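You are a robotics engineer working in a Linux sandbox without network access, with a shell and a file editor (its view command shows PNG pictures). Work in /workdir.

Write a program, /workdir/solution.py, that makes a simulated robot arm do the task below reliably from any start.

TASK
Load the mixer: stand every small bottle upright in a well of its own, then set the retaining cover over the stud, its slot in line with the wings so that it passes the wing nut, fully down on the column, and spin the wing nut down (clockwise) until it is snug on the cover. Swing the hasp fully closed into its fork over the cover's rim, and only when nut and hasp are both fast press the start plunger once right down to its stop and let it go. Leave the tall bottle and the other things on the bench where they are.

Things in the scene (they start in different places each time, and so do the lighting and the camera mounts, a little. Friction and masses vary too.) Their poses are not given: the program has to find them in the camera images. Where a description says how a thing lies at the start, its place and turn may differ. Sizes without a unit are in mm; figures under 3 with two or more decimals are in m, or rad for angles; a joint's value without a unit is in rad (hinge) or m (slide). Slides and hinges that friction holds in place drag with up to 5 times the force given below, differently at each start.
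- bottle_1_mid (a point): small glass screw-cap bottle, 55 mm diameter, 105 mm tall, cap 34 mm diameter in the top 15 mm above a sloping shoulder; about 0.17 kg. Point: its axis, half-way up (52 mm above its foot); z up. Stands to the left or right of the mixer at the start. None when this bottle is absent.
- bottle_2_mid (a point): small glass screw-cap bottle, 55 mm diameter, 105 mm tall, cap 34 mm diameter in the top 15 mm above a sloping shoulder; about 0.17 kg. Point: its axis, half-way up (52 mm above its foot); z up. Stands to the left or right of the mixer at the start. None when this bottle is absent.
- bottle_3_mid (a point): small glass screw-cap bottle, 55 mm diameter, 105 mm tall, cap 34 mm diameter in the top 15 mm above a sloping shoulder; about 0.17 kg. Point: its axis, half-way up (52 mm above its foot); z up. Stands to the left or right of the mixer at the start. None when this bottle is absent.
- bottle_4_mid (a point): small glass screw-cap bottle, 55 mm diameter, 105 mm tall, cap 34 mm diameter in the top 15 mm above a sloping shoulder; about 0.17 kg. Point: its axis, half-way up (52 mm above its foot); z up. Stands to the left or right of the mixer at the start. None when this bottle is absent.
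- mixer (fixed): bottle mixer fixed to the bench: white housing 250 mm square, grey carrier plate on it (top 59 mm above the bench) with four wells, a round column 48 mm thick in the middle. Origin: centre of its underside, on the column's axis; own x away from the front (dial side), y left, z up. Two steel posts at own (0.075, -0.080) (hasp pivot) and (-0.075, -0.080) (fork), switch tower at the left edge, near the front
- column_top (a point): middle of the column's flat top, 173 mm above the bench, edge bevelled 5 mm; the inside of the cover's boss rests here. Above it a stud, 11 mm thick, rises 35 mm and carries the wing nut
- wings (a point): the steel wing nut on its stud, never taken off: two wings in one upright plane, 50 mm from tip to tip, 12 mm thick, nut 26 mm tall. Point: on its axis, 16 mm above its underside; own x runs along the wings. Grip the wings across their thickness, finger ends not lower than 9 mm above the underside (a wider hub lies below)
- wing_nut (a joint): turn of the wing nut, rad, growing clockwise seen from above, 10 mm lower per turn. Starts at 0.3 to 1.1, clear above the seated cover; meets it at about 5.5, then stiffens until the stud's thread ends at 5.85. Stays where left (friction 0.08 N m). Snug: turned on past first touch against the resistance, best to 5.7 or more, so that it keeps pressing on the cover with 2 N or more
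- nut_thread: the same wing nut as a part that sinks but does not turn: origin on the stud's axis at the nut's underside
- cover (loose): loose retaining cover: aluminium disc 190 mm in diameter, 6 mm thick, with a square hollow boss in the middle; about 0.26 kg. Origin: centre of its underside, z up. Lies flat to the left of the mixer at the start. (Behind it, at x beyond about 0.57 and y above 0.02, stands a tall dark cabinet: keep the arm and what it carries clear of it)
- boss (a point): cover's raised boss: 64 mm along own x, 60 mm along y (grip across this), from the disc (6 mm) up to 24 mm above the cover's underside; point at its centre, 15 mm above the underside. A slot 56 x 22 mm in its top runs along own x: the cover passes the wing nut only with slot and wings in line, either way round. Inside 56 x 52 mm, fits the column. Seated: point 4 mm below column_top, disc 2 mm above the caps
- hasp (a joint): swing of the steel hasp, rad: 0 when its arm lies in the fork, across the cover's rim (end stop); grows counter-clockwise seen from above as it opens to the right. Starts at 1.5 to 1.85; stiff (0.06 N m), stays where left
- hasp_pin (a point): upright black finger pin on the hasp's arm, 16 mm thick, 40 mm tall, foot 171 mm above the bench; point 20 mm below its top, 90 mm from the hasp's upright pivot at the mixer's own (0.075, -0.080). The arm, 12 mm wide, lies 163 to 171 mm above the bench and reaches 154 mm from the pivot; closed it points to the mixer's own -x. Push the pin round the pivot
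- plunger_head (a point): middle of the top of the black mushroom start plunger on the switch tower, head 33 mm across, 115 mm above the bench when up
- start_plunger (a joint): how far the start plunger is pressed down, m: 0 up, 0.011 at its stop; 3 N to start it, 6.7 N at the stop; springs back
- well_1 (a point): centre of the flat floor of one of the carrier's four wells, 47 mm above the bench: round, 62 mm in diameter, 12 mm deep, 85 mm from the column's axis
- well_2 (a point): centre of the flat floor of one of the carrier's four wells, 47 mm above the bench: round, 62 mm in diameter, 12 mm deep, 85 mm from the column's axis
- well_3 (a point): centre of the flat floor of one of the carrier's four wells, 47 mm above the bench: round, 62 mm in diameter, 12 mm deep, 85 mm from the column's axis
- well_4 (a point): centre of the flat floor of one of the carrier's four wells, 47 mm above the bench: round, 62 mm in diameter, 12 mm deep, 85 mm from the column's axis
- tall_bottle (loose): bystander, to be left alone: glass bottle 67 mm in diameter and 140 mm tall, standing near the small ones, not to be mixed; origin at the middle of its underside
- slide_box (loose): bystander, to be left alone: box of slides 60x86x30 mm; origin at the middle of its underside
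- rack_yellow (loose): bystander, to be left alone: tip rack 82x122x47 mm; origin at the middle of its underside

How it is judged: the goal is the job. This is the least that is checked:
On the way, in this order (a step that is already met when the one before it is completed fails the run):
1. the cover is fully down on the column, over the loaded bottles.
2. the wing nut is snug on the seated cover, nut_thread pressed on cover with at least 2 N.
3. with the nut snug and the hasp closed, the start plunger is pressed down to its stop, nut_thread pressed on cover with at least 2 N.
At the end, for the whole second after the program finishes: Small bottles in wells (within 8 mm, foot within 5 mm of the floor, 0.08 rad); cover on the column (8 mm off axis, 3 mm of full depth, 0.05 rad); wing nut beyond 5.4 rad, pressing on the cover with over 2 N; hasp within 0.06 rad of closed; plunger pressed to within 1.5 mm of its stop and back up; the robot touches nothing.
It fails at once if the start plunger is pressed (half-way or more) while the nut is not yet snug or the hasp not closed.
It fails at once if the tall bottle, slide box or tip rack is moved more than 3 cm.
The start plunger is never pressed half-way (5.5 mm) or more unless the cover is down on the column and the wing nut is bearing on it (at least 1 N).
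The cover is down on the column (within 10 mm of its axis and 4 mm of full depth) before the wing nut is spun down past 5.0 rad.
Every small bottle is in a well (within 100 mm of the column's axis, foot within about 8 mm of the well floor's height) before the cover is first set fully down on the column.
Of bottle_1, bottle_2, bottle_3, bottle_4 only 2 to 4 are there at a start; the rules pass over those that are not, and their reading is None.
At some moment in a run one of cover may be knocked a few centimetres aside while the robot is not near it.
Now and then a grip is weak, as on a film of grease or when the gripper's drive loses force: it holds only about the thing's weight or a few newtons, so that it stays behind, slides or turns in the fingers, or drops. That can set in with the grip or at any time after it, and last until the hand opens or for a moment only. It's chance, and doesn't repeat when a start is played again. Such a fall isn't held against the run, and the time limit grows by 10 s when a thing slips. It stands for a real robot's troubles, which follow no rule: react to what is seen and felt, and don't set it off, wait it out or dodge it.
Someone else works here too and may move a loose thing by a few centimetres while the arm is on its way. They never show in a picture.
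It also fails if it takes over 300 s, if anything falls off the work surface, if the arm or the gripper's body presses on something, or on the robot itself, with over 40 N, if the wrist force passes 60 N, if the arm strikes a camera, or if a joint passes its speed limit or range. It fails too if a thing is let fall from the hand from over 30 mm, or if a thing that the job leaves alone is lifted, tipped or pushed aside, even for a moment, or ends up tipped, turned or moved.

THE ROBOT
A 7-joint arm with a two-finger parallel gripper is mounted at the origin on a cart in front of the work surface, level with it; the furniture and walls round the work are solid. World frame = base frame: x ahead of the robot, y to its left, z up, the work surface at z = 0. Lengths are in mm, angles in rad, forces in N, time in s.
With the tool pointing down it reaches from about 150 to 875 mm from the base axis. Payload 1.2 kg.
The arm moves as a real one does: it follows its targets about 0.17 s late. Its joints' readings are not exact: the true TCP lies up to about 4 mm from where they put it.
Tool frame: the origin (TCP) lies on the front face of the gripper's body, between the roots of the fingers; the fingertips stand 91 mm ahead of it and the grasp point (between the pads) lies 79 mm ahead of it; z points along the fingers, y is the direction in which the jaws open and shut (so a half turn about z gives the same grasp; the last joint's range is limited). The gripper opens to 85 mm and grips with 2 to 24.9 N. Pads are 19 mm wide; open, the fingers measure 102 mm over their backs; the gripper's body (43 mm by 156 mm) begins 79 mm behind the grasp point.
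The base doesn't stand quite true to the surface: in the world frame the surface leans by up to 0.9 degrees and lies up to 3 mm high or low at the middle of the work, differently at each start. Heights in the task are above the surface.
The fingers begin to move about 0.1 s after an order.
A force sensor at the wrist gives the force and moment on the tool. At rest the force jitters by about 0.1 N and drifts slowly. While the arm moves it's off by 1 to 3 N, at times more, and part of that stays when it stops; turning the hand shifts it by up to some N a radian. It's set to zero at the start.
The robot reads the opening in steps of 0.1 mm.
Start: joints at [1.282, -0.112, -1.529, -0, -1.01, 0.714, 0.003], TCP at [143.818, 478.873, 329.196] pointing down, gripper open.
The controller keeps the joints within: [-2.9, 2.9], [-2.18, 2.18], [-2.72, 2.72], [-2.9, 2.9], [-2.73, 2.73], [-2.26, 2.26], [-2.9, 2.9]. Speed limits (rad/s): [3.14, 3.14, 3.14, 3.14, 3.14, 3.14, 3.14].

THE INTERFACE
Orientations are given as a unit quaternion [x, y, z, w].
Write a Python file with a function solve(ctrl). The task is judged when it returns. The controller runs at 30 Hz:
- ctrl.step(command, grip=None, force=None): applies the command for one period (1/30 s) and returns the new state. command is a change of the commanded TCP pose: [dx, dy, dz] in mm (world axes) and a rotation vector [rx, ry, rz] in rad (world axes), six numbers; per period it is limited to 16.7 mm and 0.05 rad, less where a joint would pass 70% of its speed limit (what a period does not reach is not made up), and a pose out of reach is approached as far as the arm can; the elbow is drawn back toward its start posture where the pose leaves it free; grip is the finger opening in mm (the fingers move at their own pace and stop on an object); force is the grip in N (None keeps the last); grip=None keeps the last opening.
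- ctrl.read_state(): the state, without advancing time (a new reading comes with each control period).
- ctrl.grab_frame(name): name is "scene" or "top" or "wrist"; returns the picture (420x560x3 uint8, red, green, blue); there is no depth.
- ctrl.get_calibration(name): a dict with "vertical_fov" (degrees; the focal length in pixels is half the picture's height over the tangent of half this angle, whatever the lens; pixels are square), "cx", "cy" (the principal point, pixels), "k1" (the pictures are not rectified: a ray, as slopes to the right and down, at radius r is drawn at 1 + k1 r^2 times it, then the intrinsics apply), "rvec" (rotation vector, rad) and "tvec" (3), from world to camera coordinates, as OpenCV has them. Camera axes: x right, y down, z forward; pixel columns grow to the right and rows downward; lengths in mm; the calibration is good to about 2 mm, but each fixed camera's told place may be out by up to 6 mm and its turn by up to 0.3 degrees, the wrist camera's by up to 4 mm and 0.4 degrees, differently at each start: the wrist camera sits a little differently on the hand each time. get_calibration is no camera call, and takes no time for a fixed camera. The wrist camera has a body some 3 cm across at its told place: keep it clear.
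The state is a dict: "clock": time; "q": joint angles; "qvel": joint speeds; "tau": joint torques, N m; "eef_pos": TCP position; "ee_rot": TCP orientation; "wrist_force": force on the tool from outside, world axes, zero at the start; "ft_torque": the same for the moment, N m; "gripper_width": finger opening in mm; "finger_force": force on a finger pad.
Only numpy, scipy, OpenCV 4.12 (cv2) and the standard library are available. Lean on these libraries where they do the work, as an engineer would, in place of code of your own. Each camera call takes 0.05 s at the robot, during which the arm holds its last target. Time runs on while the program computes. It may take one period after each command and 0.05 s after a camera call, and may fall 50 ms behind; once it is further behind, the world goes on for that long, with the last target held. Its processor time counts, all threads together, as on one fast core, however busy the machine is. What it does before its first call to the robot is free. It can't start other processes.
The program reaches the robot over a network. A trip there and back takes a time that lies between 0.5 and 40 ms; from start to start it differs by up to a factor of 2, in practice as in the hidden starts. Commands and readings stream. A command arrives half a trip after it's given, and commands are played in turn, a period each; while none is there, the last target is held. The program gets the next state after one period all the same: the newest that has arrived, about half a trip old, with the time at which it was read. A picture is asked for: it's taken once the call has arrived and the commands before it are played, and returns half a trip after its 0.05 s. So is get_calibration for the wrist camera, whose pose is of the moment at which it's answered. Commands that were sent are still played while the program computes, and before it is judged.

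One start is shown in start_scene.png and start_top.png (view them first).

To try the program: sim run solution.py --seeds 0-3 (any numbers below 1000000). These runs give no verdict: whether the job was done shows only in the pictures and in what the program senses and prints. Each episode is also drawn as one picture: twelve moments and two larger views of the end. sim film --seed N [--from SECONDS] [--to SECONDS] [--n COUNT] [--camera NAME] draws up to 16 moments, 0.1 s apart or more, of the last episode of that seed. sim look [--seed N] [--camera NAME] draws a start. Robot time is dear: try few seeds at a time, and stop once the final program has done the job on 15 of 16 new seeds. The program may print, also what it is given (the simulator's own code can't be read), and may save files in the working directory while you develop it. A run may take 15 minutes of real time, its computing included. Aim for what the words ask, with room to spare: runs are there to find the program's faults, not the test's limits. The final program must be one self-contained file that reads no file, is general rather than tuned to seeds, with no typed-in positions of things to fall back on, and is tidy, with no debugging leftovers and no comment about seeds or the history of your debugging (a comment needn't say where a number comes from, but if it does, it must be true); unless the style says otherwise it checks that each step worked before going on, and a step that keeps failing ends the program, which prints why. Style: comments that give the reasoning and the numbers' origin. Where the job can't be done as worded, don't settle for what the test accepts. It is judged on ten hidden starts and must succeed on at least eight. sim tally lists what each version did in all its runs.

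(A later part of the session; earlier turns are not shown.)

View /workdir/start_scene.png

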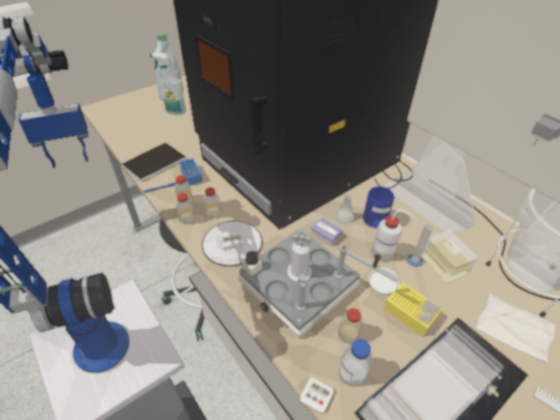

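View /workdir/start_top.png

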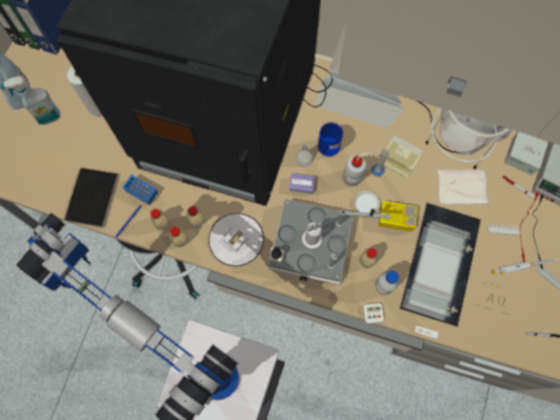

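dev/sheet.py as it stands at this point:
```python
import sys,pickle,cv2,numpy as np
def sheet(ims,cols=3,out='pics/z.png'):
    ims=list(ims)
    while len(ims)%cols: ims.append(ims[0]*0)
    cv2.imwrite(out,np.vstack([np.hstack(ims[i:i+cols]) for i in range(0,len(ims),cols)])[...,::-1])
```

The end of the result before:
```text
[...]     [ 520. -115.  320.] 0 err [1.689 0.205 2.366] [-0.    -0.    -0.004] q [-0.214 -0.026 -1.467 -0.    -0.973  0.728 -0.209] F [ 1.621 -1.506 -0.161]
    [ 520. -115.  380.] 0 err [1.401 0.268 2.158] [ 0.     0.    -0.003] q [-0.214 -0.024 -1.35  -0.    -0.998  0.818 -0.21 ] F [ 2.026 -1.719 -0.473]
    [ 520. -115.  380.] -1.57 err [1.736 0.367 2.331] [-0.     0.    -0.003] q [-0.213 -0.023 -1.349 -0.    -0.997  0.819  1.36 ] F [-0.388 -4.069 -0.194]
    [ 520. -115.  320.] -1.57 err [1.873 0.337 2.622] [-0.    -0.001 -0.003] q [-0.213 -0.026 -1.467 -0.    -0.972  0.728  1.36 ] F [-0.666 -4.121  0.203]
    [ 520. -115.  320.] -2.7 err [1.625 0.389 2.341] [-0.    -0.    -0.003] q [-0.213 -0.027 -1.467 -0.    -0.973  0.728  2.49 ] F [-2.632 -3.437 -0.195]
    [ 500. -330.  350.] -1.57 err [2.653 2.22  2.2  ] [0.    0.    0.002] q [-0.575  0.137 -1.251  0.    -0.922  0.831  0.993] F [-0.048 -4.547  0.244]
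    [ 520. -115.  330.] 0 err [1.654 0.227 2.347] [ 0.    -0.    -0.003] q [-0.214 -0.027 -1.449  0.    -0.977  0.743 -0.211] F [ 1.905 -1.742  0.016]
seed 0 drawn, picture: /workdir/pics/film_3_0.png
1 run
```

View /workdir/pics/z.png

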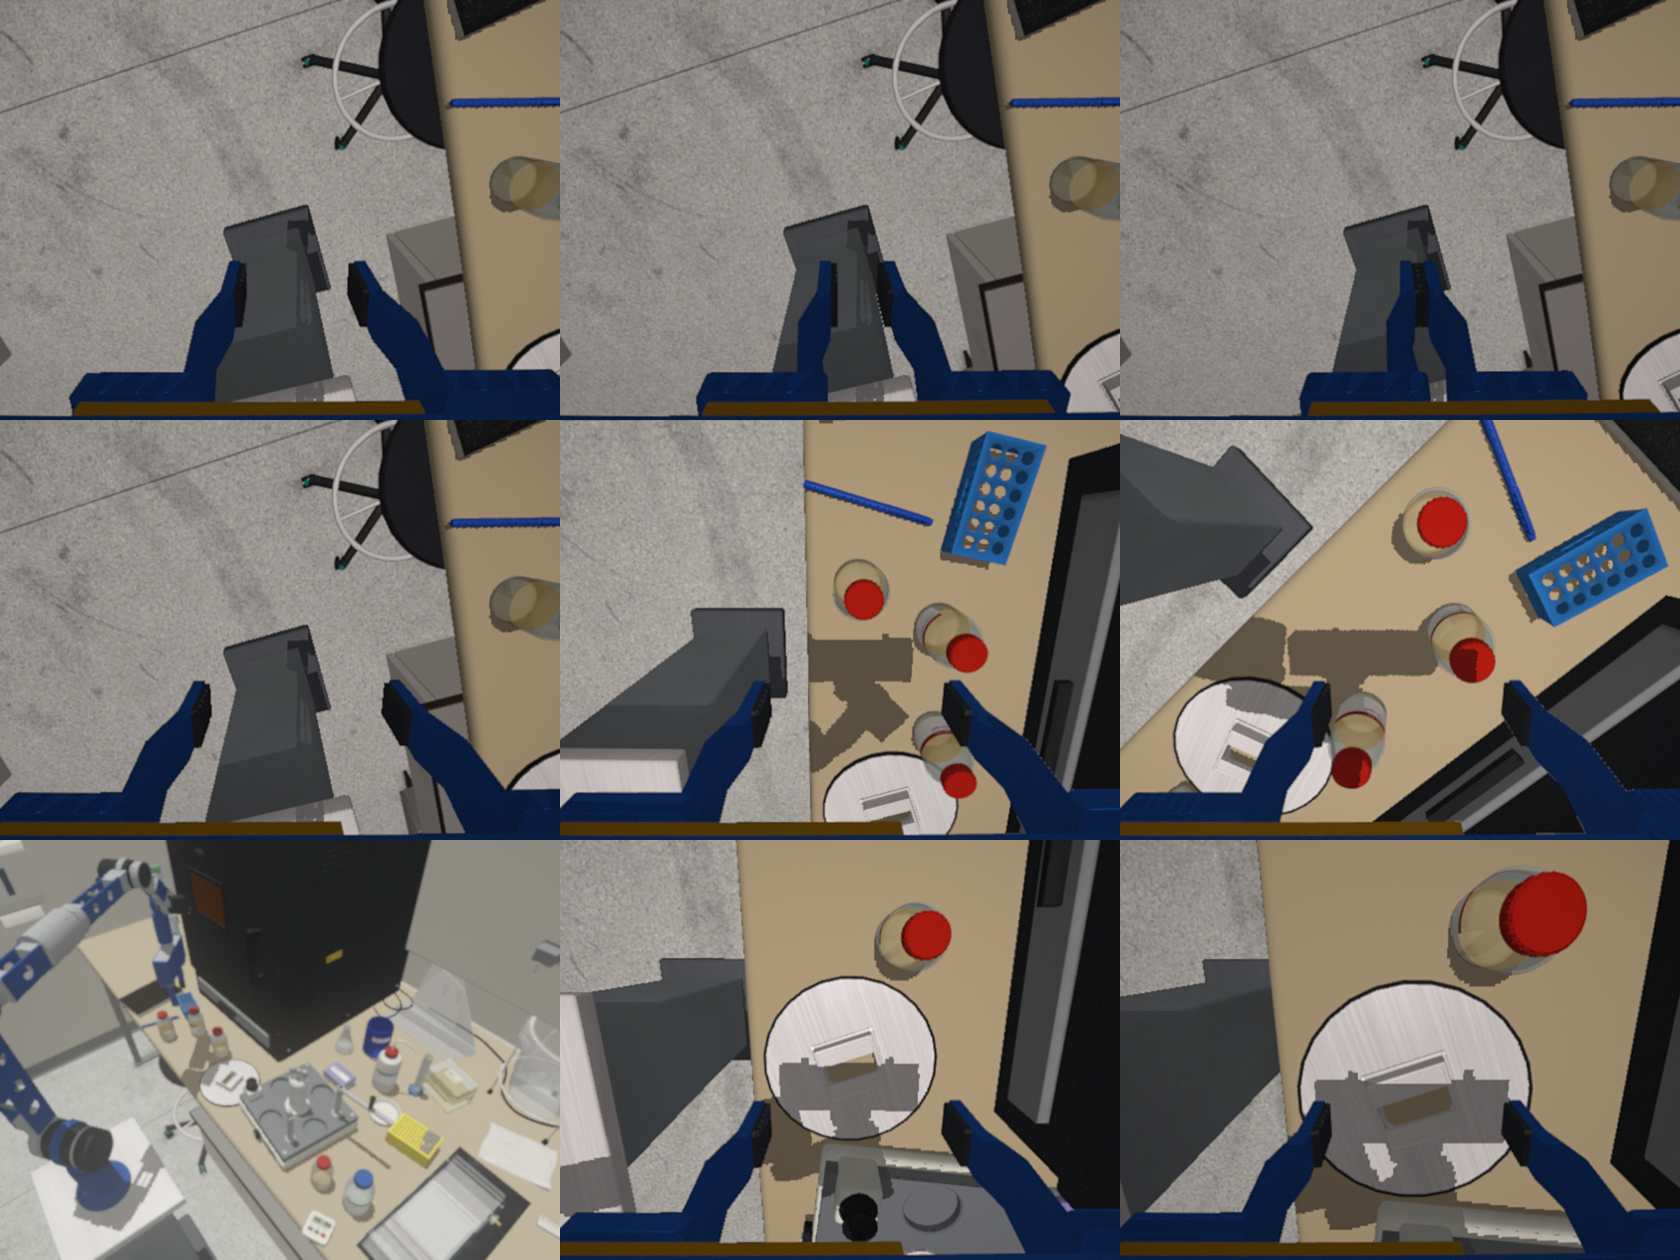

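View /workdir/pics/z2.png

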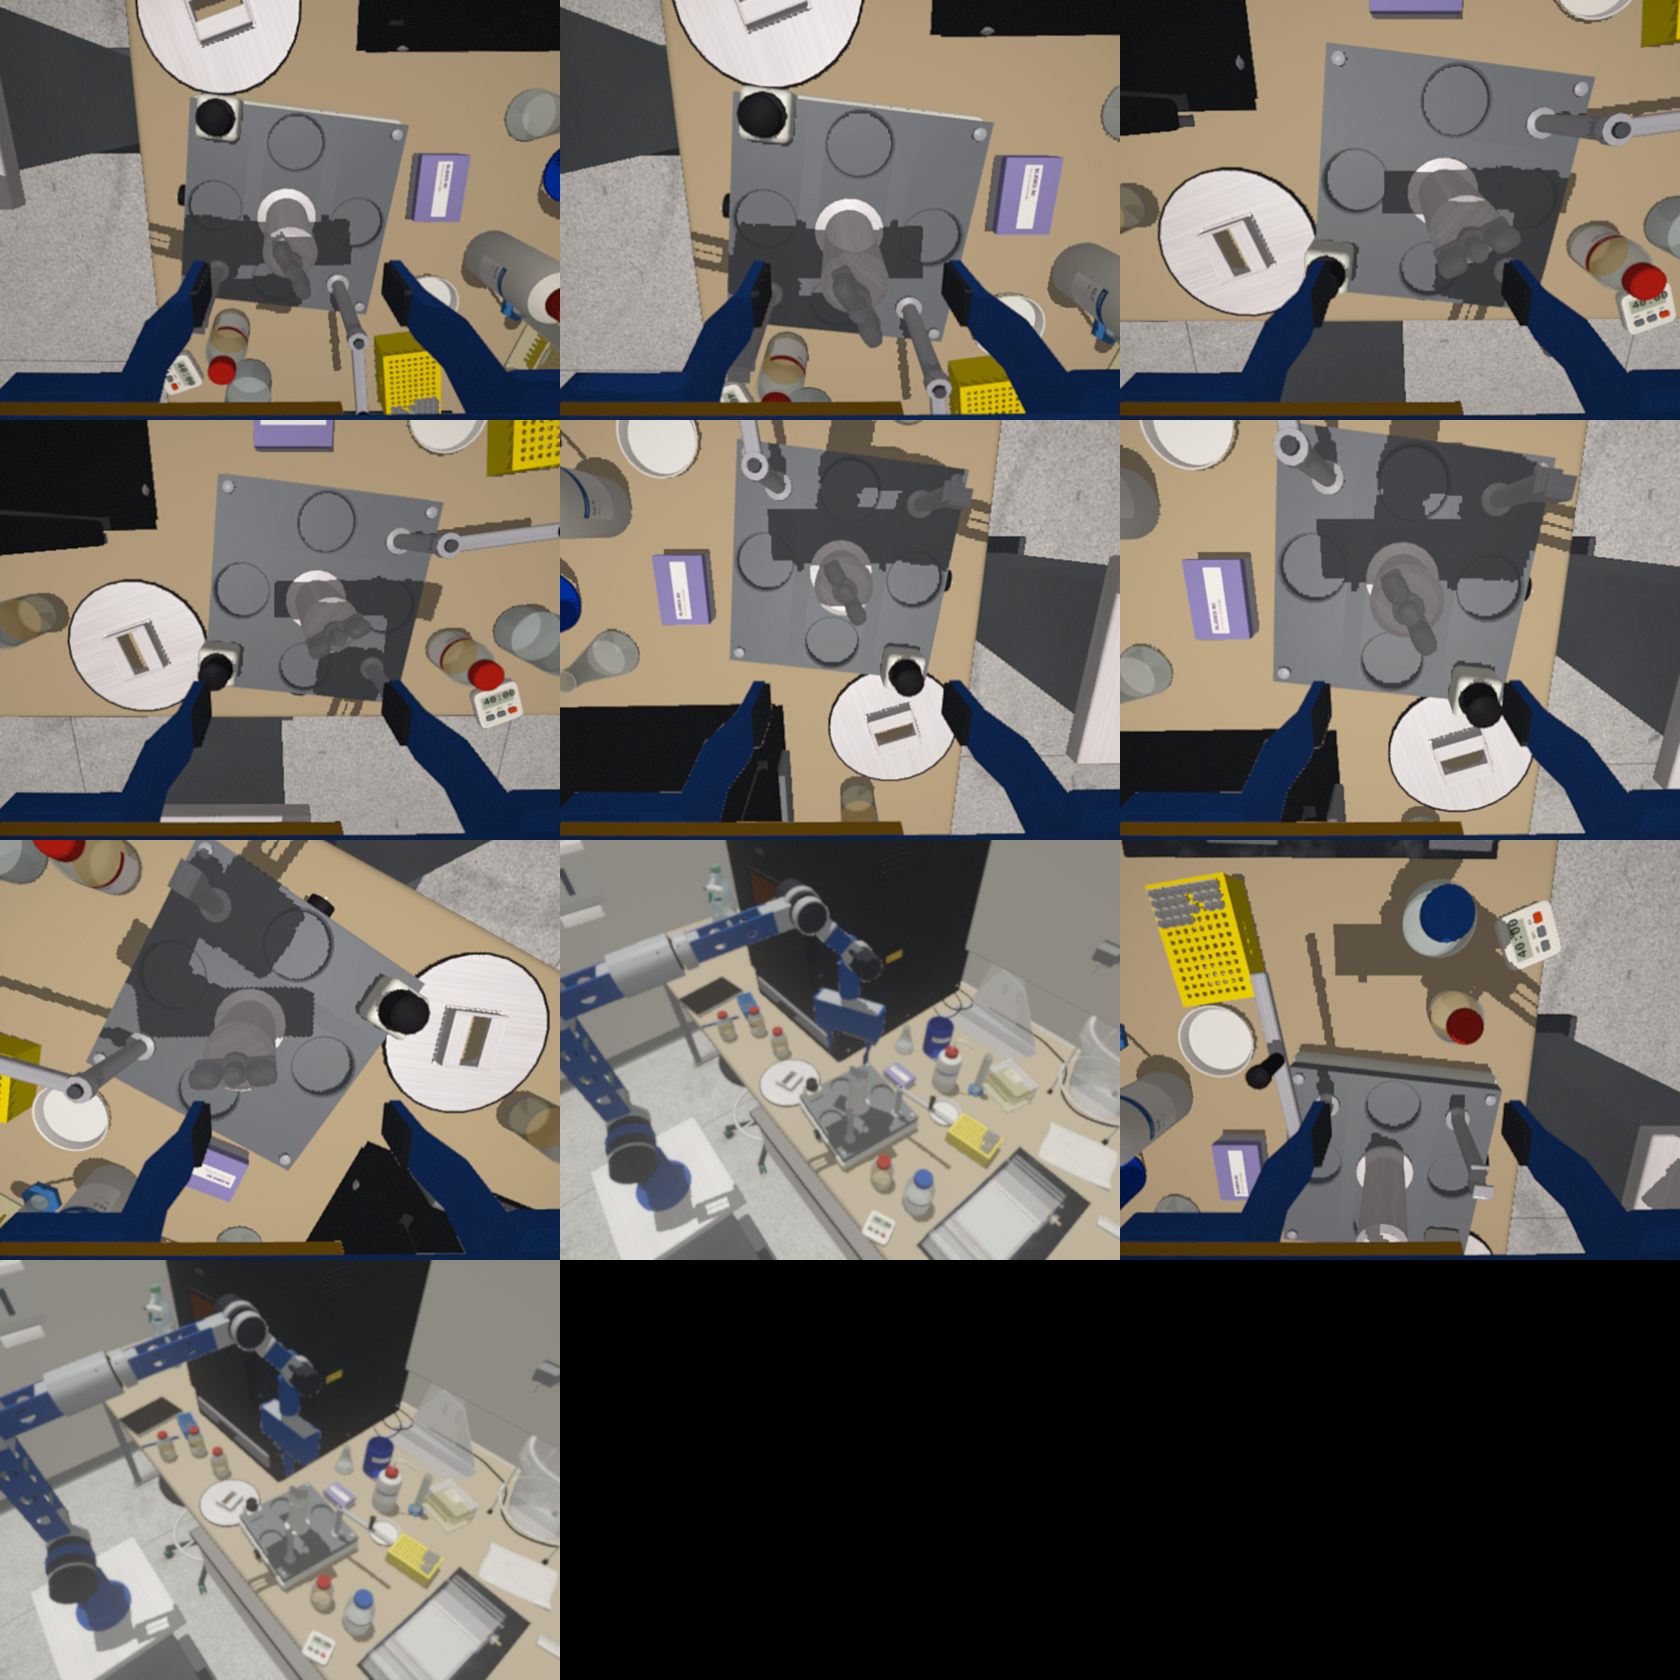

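```bash
cd /workdir; cat >> dev/sheet.py <<'E'
def proj(c,P):
    f=210/np.tan(np.radians(c['vertical_fov'])/2)
    P=P@cv2.Rodrigues(c['rvec'])[0].T+c['tvec']
    u=P[...,:2]/P[...,2:];u=u*(1+c['k1']*(u**2).sum(-1,keepdims=True));return (u*f+[c['cx'],c['cy']])
def ortho(im,c,x,y,z,half,sc):
    g=np.arange(half,-half,-1/sc);X,Y=np.meshgrid(x+g,y+g,indexing='ij')
    return cv2.remap(im,proj(c,np.stack([X,Y,0*X+z],-1)).astype(np.float32),None,cv2.INTER_CUBIC)
E
python3 -c "
import sys;sys.path.insert(0,'dev')
from sheet import *;import glob
sh,log=pickle.load(open(sorted(glob.glob('data/p1*'))[-1],'rb'))
sheet([ortho(s[2],s[3],520,-130,59,150,2) for s in sh[12:18]])
sheet([cv2.convertScaleAbs(ortho(s[2],s[3],520,-130,200,50,4),alpha=2) for s in sh[12:19]]+[cv2.convertScaleAbs(cv2.resize(sh[3][2][240:340,190:290],None,fx=4,fy=4),alpha=2)],4,out='pics/z2.png')
T=np.array([l[2]['clock'] for l in log]);E=np.array([l[2]['eef_pos']-l[0] for l in log]);F=np.array([l[2]['wrist_force'] for l in log]);M=np.array([l[2]['ft_torque'] for l in log])
np.set_printoptions(precision=2,suppress=True,linewidth=150)
for i in range(0,60,2): print(T[i].round(2),log[i][2]['gripper_width'],log[i][2]['finger_force'])
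for i in range(120,270,3): print(T[i].round(2),log[i][0],E[i],F[i],M[i])
"
```

View /workdir/pics/z.png

View /workdir/pics/z2.png

```text
0.22 84.6 0.0
0.29 84.6 0.0
0.36 81.74999999999999 0.0
0.42 74.55 0.0
0.49 66.3 0.0
0.56 57.74999999999999 0.0
0.62 51.89999999999999 0.0
0.69 50.55 0.0
0.76 50.1 0.0
0.82 50.1 0.0
0.89 49.949999999999996 0.0
0.96 49.949999999999996 0.0
1.02 49.949999999999996 0.0
1.09 49.949999999999996 0.0
1.16 49.949999999999996 0.0
1.3 49.949999999999996 0.0
1.37 49.949999999999996 0.0
1.43 47.24999999999999 0.0
1.5 40.05 0.0
1.57 31.65 0.0
1.63 23.7 0.0
1.7 20.849999999999998 0.0
1.77 20.249999999999996 0.0
1.83 20.1 0.0
1.9 19.95 0.0
1.97 19.95 0.0
2.03 19.95 0.0
2.1 19.95 0.0
2.17 19.95 0.0
2.23 19.95 0.0
4.54 [142.43 478.41 326.9 ] [-0.25  0.12 -0.01] [ 0.18  0.09 -0.26] [ 0.01 -0.01  0.01]
4.64 [146.22 476.83 326.95] [-4.04  1.69 -0.05] [ 0.24  0.08 -0.29] [ 0.01  0.01 -0.  ]
4.74 [154.44 473.43 327.06] [-10.21   4.73  -0.05] [-0.17 -0.27 -0.07] [0.02 0.02 0.  ]
4.84 [166.74 468.33 327.22] [-16.57   7.98   0.8 ] [-0.58 -0.15 -0.23] [ 0.02  0.03 -0.01]
4.94 [182.68 461.73 327.43] [-22.49  10.98   2.03] [0.41 0.5  0.76] [0.02 0.04 0.  ]
5.04 [201.63 453.88 327.67] [-27.79  13.73   2.78] [-0.49 -0.37 -0.86] [0.01 0.01 0.  ]
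5.14 [222.86 445.09 327.95] [-32.17  15.81   2.87] [-3.21 -1.   -3.43] [ 0.01  0.02 -0.  ]
5.24 [245.56 435.69 328.25] [-35.61  16.62   2.57] [ 0.35 -1.61  0.41] [0.02 0.02 0.  ]
5.34 [268.86 426.03 328.55] [-38.    16.27   2.45] [-0.49  0.17  0.33] [ 0.    0.03 -0.  ]
5.44 [291.86 416.51 328.85] [-38.24  16.63   2.63] [-0.82  0.33  0.5 ] [0.01 0.01 0.  ]
5.54 [313.68 407.47 329.13] [-37.14  16.06   2.72] [-0.72  0.73  1.64] [ 0.    0.02 -0.  ]
5.64 [333.48 399.27 329.39] [-34.45  14.91   2.77] [-2.19 -0.02 -0.  ] [ 0.    0.02 -0.  ]
5.74 [350.49 392.22 329.61] [-29.89  12.74   2.81] [ 0.08 -0.86  1.5 ] [0.01 0.02 0.  ]
5.84 [364.07 386.6  329.79] [-23.04   9.03   2.86] [ 0.17 -0.83 -0.9 ] [0.01 0.02 0.  ]
5.94 [373.69 382.61 329.92] [-16.52   5.91   2.93] [ 1.14 -0.12  0.64] [-0.03 -0.02  0.  ]
6.04 [378.98 380.42 329.99] [-9.71  2.94  2.96] [0.15 0.02 0.59] [ 0.02  0.03 -0.01]
6.14 [380. 380. 330.] [-2.58  0.04  2.98] [-1.06  0.27  0.23] [-0. -0.  0.]
6.24 [380. 380. 330.] [ 1.08 -1.    2.81] [-0.98 -0.23 -0.13] [-0.01  0.02 -0.01]
6.34 [380. 380. 330.] [ 1.79 -0.68  2.62] [-0.81  0.3  -0.09] [0.01 0.02 0.  ]
6.44 [380. 380. 330.] [ 1.69 -0.14  2.5 ] [-0.84  0.29 -0.29] [0.01 0.02 0.  ]
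6.54 [380. 380. 330.] [1.2  0.57 2.4 ] [-1.09 -0.19 -0.05] [ 0.    0.02 -0.  ]
6.64 [380. 380. 330.] [0.37 1.51 2.35] [-0.65  0.13  0.06] [0.01 0.02 0.  ]
6.82 [380.12 379.9  329.92] [0.12 1.82 2.36] [-0.79  0.31 -0.14] [ 0.02  0.04 -0.  ]
6.92 [381.91 378.41 328.72] [-1.49  3.17  3.54] [-1.17  0.57 -0.06] [0.01 0.04 0.  ]
7.02 [385.73 375.23 326.18] [-3.98  5.27  5.97] [-0.97 -0.18 -0.23] [-0.    0.05 -0.  ]
7.12 [391.3  370.59 322.47] [-6.3   7.92  9.29] [-1.56  0.98  1.27] [ 0.02  0.03 -0.  ]
7.22 [398.21 364.83 317.86] [-8.18 10.57 12.75] [-0.81  0.65 -0.01] [ 0.01  0.04 -0.  ]
7.32 [405.97 358.36 312.68] [-9.93 12.17 14.36] [-0.2   0.71 -0.12] [ 0.    0.06 -0.  ]
7.42 [414.03 351.64 307.32] [-10.83  13.03  15.06] [-2.64  1.17  0.54] [0.   0.06 0.  ]
7.52 [421.79 345.17 302.14] [-10.81  13.06  15.08] [-1.28  0.9  -0.23] [-0.01  0.05  0.  ]
7.62 [428.7  339.41 297.53] [-9.82 12.27 14.44] [-2.55  0.04 -1.48] [-0.    0.06  0.  ]
7.72 [434.27 334.77 293.82] [-7.95 10.71 13.19] [-2.99  0.88 -1.27] [-0.01  0.07  0.01]
7.82 [438.09 331.59 291.28] [-5.13  8.24 11.43] [-1.65  0.62 -0.77] [-0.02  0.08  0.01]
7.92 [439.88 330.1  290.08] [-1.22  4.6   9.28] [-2.53  1.09  1.04] [-0.04  0.08  0.  ]
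8.02 [440. 330. 290.] [3.25 0.09 7.21] [-1.92 -0.75 -1.21] [-0.05  0.05  0.01]
8.12 [440. 330. 290.] [ 3.93 -0.26  6.03] [-2.92  0.03  0.34] [0.02 0.1  0.01]
8.22 [440. 330. 290.] [ 3.26 -0.13  4.68] [-2.79 -0.3   0.48] [-0.02  0.1   0.  ]
8.32 [440. 330. 290.] [2.31 0.48 3.68] [-2.26 -1.78  0.56] [-0.06  0.07  0.01]
8.43 [440. 330. 290.] [1.11 1.61 3.05] [-2.57 -0.94  0.35] [-0.04  0.09  0.01]
8.52 [440. 330. 290.] [1.2  1.23 2.69] [-2.21 -0.52 -0.21] [-0.04  0.07  0.  ]
8.76 [440.   328.64 290.06] [0.92 2.76 2.33] [-1.6  -0.55 -0.12] [-0.03  0.07  0.  ]
8.86 [440.  321.6 290.4] [1.21 9.22 1.55] [-2.7  -0.4  -0.52] [-0.01  0.08  0.  ]
8.96 [440.   308.94 291.  ] [ 1.63 17.84 -0.51] [-2.93 -1.55 -0.35] [-0.01  0.08  0.  ]
9.06 [440.   291.41 291.84] [ 1.71 26.04 -0.9 ] [-3.65 -1.07  0.38] [-0.    0.08  0.01]
9.16 [440.   270.01 292.86] [ 1.9  33.13 -0.59] [-1.45 -0.14  0.41] [0.01 0.08 0.01]
9.26 [440. 246. 294.] [ 2.09 38.55 -0.54] [-1.43 -0.27  0.34] [0.   0.07 0.  ]
9.36 [440.   220.77 295.2 ] [ 2.27 41.82 -0.49] [-1.46  0.97  0.36] [0.01 0.06 0.02]
9.46 [440.   195.79 296.39] [ 2.4  42.72 -0.37] [-1.97 -1.18  1.17] [-0.01  0.05  0.  ]
9.56 [440.  172.5 297.5] [ 2.47 41.16 -0.18] [-0.53 -0.57 -0.64] [-0.02  0.06 -0.  ]
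9.66 [440.   152.26 298.46] [ 2.5  37.19  0.1 ] [ 0.33 -1.5   1.18] [-0.01  0.05 -0.  ]
```

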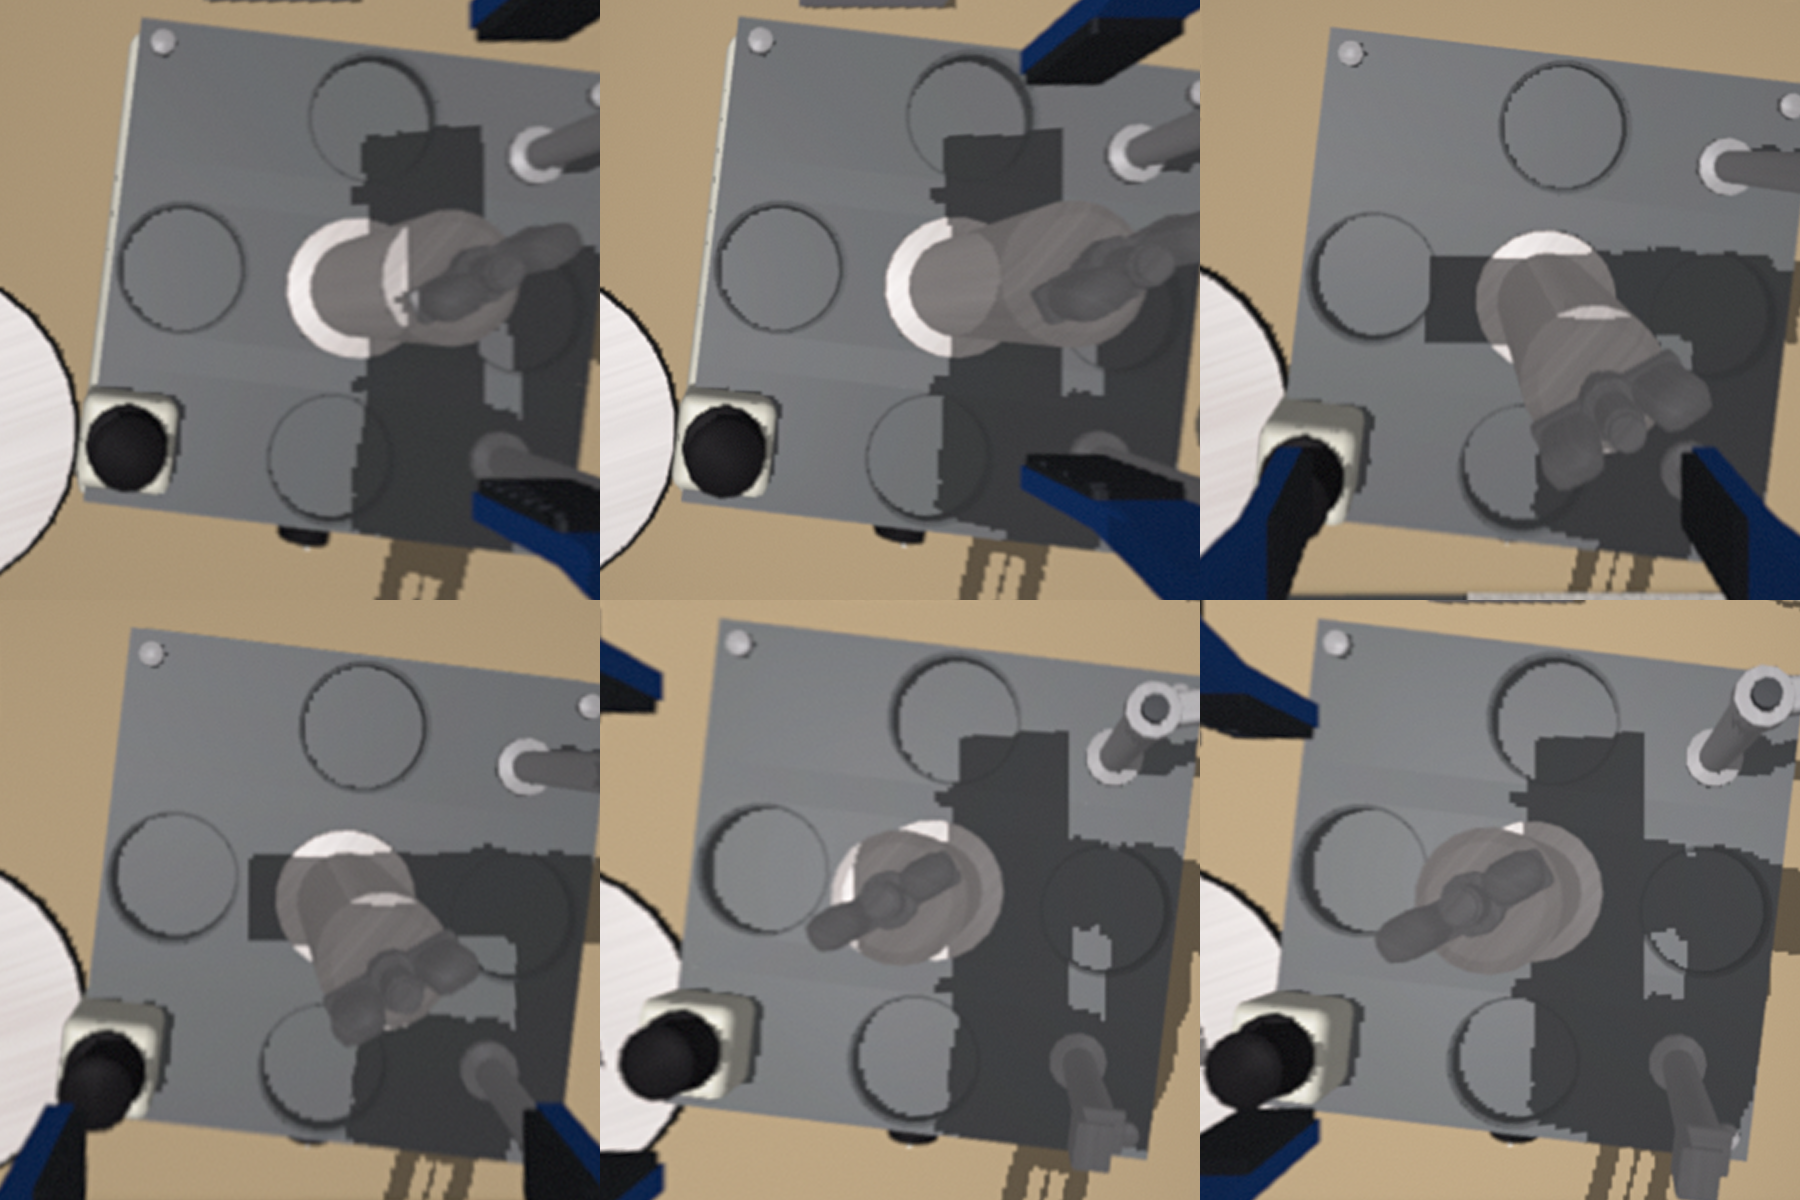

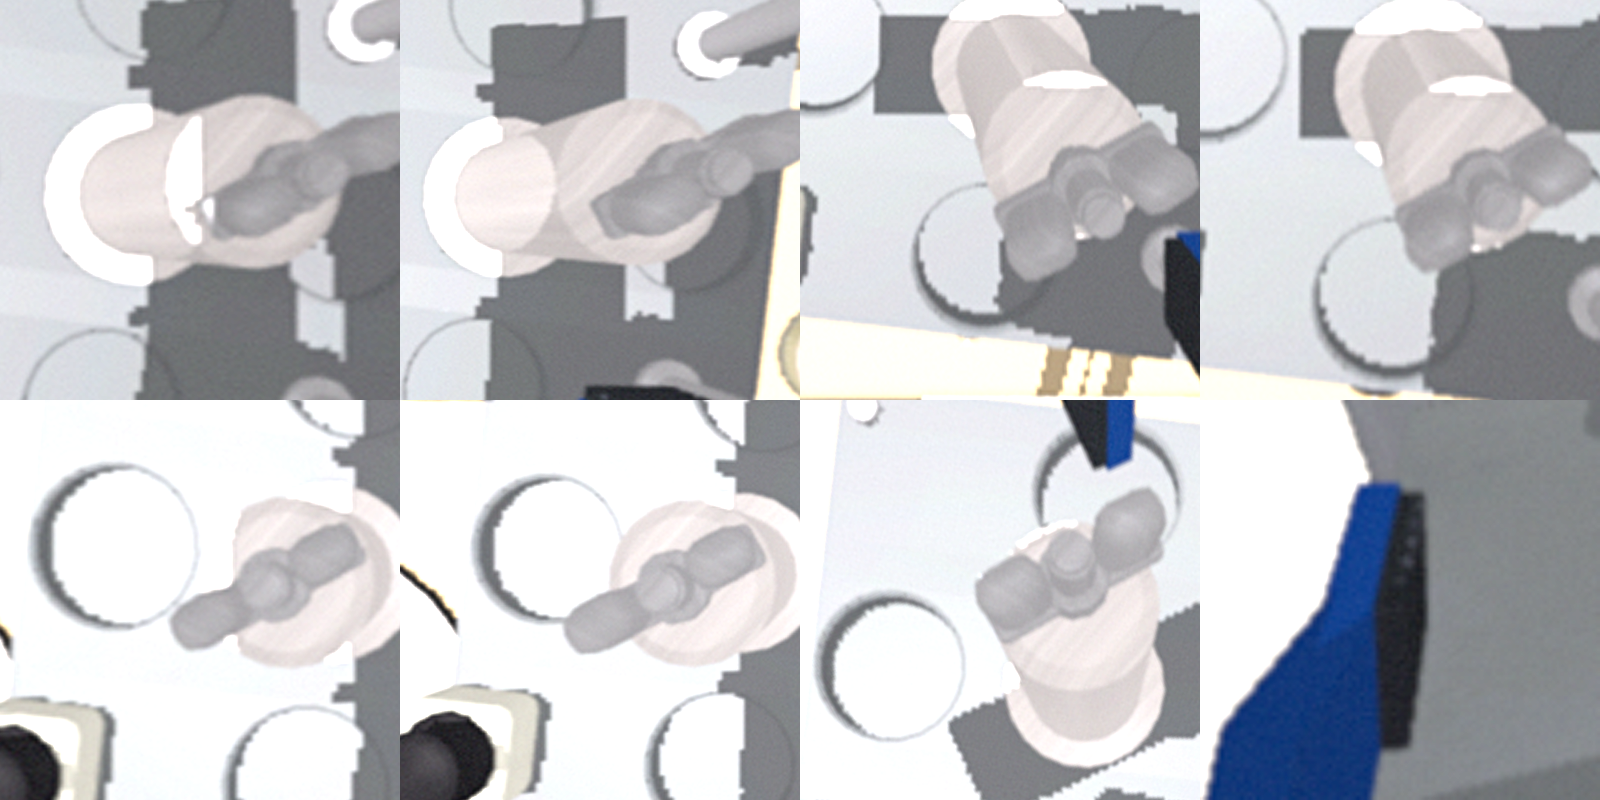

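```bash
cd /workdir; cat > dev/v1.py <<'E'
import sys;sys.path.insert(0,'dev')
from sheet import *;import glob,time
from scipy.spatial.transform import Rotation as Ro
from scipy.optimize import least_squares
from scipy.ndimage import map_coordinates
np.set_printoptions(precision=3,suppress=True,linewidth=150)
sh,log=pickle.load(open(sorted(glob.glob('data/p1*'))[-1],'rb'))
rod=lambda r:cv2.Rodrigues(np.array(r,float))[0]
def pr(c,P,d,fs=0):
    f=210/np.tan(np.radians(c['vertical_fov'])/2)*(1+fs)
    P=(P@rod(c['rvec']).T+c['tvec']-d[:3])@rod(d[3:6])
    u=P[...,:2]/P[...,2:];u=u*(1+c['k1']*(u**2).sum(-1,keepdims=True));return (u*f+[c['cx'],c['cy']])
def circ(x,y,z,r,n):
    a=np.arange(n)*2*np.pi/n;N=np.c_[np.cos(a),np.sin(a),0*a];return np.array([x,y,z])+r*N,N
def model(g):
    P=[];N=[];S=[];K=[]
    for k in range(4):
        R=rod([0,0,k*np.pi/2]);t=np.linspace(-112,112,46)
        P.append(np.c_[0*t+g[0],t,0*t+59]@R.T);N.append(np.tile(R[:,0],(46,1)));K+=[0]*46
        p,n=circ(*(R[:2,0]*85),59,g[1],48);P.append(p);N.append(n);K+=[1]*48
    p,n=circ(0,0,g[3],g[2],48);P.append(p);N.append(-n);K+=[2]*48
    return np.vstack(P),np.vstack(N),np.array(K)
views=sh[12:19]
L=[cv2.GaussianBlur(s[2][...,0].astype(np.float32),(0,0),.6) for s in views]
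x=np.r_[518,-127,0,0,0,-.115,np.zeros(6),120,31.5,34,63,0,np.zeros(3*len(views))]
sig=np.r_[50,50,5,.02,.02,.2,3,3,3,.006,.006,.006,3,3,3,5,float(sys.argv[2]),np.ones(3*len(views))*float(sys.argv[1])];x0=x.copy()
def px(x,i,off=0):
    P,N,K=model(x[12:16]);return pr(views[i][3],(P+off*N)@rod(x[3:6]).T+x[:3]+x[17+3*i:20+3*i],x[6:12],x[16])
K=model(x[12:16])[2]
for rng in (9,6,4,2.5,2,2):
    obs=[]
    for i in range(len(views)):
        p=px(x,i);n=px(x,i,.5)-p;n/=np.linalg.norm(n,axis=1,keepdims=True)
        t=np.arange(-rng-.5,rng+.6,.25);q=p[:,None]+t[None,:,None]*n[:,None]
        v=map_coordinates(L[i],[q[...,1],q[...,0]],order=1,cval=np.nan);v=np.log(v+10);g=v[:,4:]-v[:,:-4];t=t[2:-2]
        g=np.nan_to_num(g);j=g.argmax(1);ok=(g.max(1)>.03)&(j>0)&(j<len(t)-1)
        obs.append((p+t[j][:,None]*n,n,ok))
    def res(x,split=False):
        r=[((px(x,i)-o[0])*o[1]).sum(1)[o[2]] for i,o in enumerate(obs)]
        return r if split else np.r_[np.concatenate([np.sign(a)*np.sqrt(np.log1p((a/(rng/5))**2)) for a in r])*.5,(x-x0)/sig]
    x=least_squares(res,x,x_scale=sig,max_nfev=10).x
print(x[:6],x[6:12],x[12:17]);print(x[17:].reshape(-1,3))
ims=[]
for i,(r,o) in enumerate(zip(res(x,True),obs)):
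    print(i,[(int((K[o[2]]==k).sum()),np.median(r[K[o[2]]==k]).round(2),np.median(abs(r[K[o[2]]==k])).round(2)) for k in range(3)])
    im=cv2.resize(views[i][2],None,fx=2,fy=2)
    for p,k in zip(px(x,i),o[2]): cv2.circle(im,tuple(np.round(p*2+.5).astype(int)),1,(0,255,0) if k else (255,0,0),-1)
    ims.append(im[:700,200:1000])
sheet(ims[1:5],2)
E
python3 dev/v1.py .001 .00001; python3 dev/v1.py 1 .01
```

View /workdir/pics/z.png

```text
[ 523.09  -131.36     2.896   -0.023    0.017   -0.106] [-1.04   0.071  1.118 -0.001  0.009  0.003] [119.661  34.636  30.875  62.039   0.   ]
[[ 0. -0. -0.]
 [-0. -0.  0.]
 [-0. -0.  0.]
 [ 0.  0.  0.]
 [ 0. -0. -0.]
 [-0.  0. -0.]
 [-0.  0. -0.]]
0 [(13, np.float64(0.19), np.float64(0.88)), (21, np.float64(0.43), np.float64(0.75)), (7, np.float64(-1.19), np.float64(1.19))]
1 [(30, np.float64(0.02), np.float64(0.97)), (12, np.float64(0.56), np.float64(1.09)), (6, np.float64(-0.01), np.float64(0.09))]
2 [(67, np.float64(-0.01), np.float64(0.32)), (22, np.float64(-0.27), np.float64(0.92)), (4, np.float64(-1.11), np.float64(1.19))]
3 [(61, np.float64(-0.24), np.float64(0.27)), (19, np.float64(-0.2), np.float64(0.44)), (6, np.float64(-0.31), np.float64(1.08))]
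4 [(63, np.float64(-0.08), np.float64(0.33)), (26, np.float64(-0.12), np.float64(0.74)), (11, np.float64(0.55), np.float64(1.07))]
5 [(55, np.float64(0.18), np.float64(0.31)), (19, np.float64(0.17), np.float64(0.35)), (8, np.float64(0.04), np.float64(0.26))]
6 [(16, np.float64(0.67), np.float64(0.87)), (21, np.float64(-0.11), np.float64(0.8)), (5, np.float64(0.19), np.float64(0.43))]
[ 524.352 -130.107    3.095    0.006   -0.008   -0.118] [ 0.137  0.351  1.267 -0.     0.005  0.002] [120.021  35.389  31.735  63.81    0.004]
[[ 0.146 -0.43   0.108]
 [-0.248 -0.068 -0.514]
 [-0.292 -0.994  0.399]
 [ 0.208  0.515  0.549]
 [ 0.9   -0.024 -0.069]
 [ 0.677  0.342  0.219]
 [-1.39   0.657 -0.568]]
0 [(18, np.float64(-0.09), np.float64(0.92)), (19, np.float64(0.22), np.float64(0.91)), (7, np.float64(-0.48), np.float64(1.46))]
1 [(22, np.float64(0.07), np.float64(0.88)), (11, np.float64(0.25), np.float64(0.44)), (7, np.float64(0.23), np.float64(0.23))]
2 [(89, np.float64(-0.01), np.float64(0.25)), (26, np.float64(-0.13), np.float64(0.86)), (4, np.float64(0.61), np.float64(0.88))]
3 [(82, np.float64(-0.0), np.float64(0.24)), (28, np.float64(-0.13), np.float64(0.71)), (5, np.float64(-0.38), np.float64(0.38))]
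4 [(85, np.float64(-0.01), np.float64(0.24)), (29, np.float64(-0.03), np.float64(0.52)), (10, np.float64(0.01), np.float64(0.79))]
5 [(83, np.float64(-0.04), np.float64(0.22)), (27, np.float64(0.18), np.float64(0.51)), (8, np.float64(-0.43), np.float64(1.26))]
6 [(23, np.float64(0.09), np.float64(0.55)), (21, np.float64(-0.27), np.float64(0.95)), (4, np.float64(-0.22), np.float64(1.2))]
```

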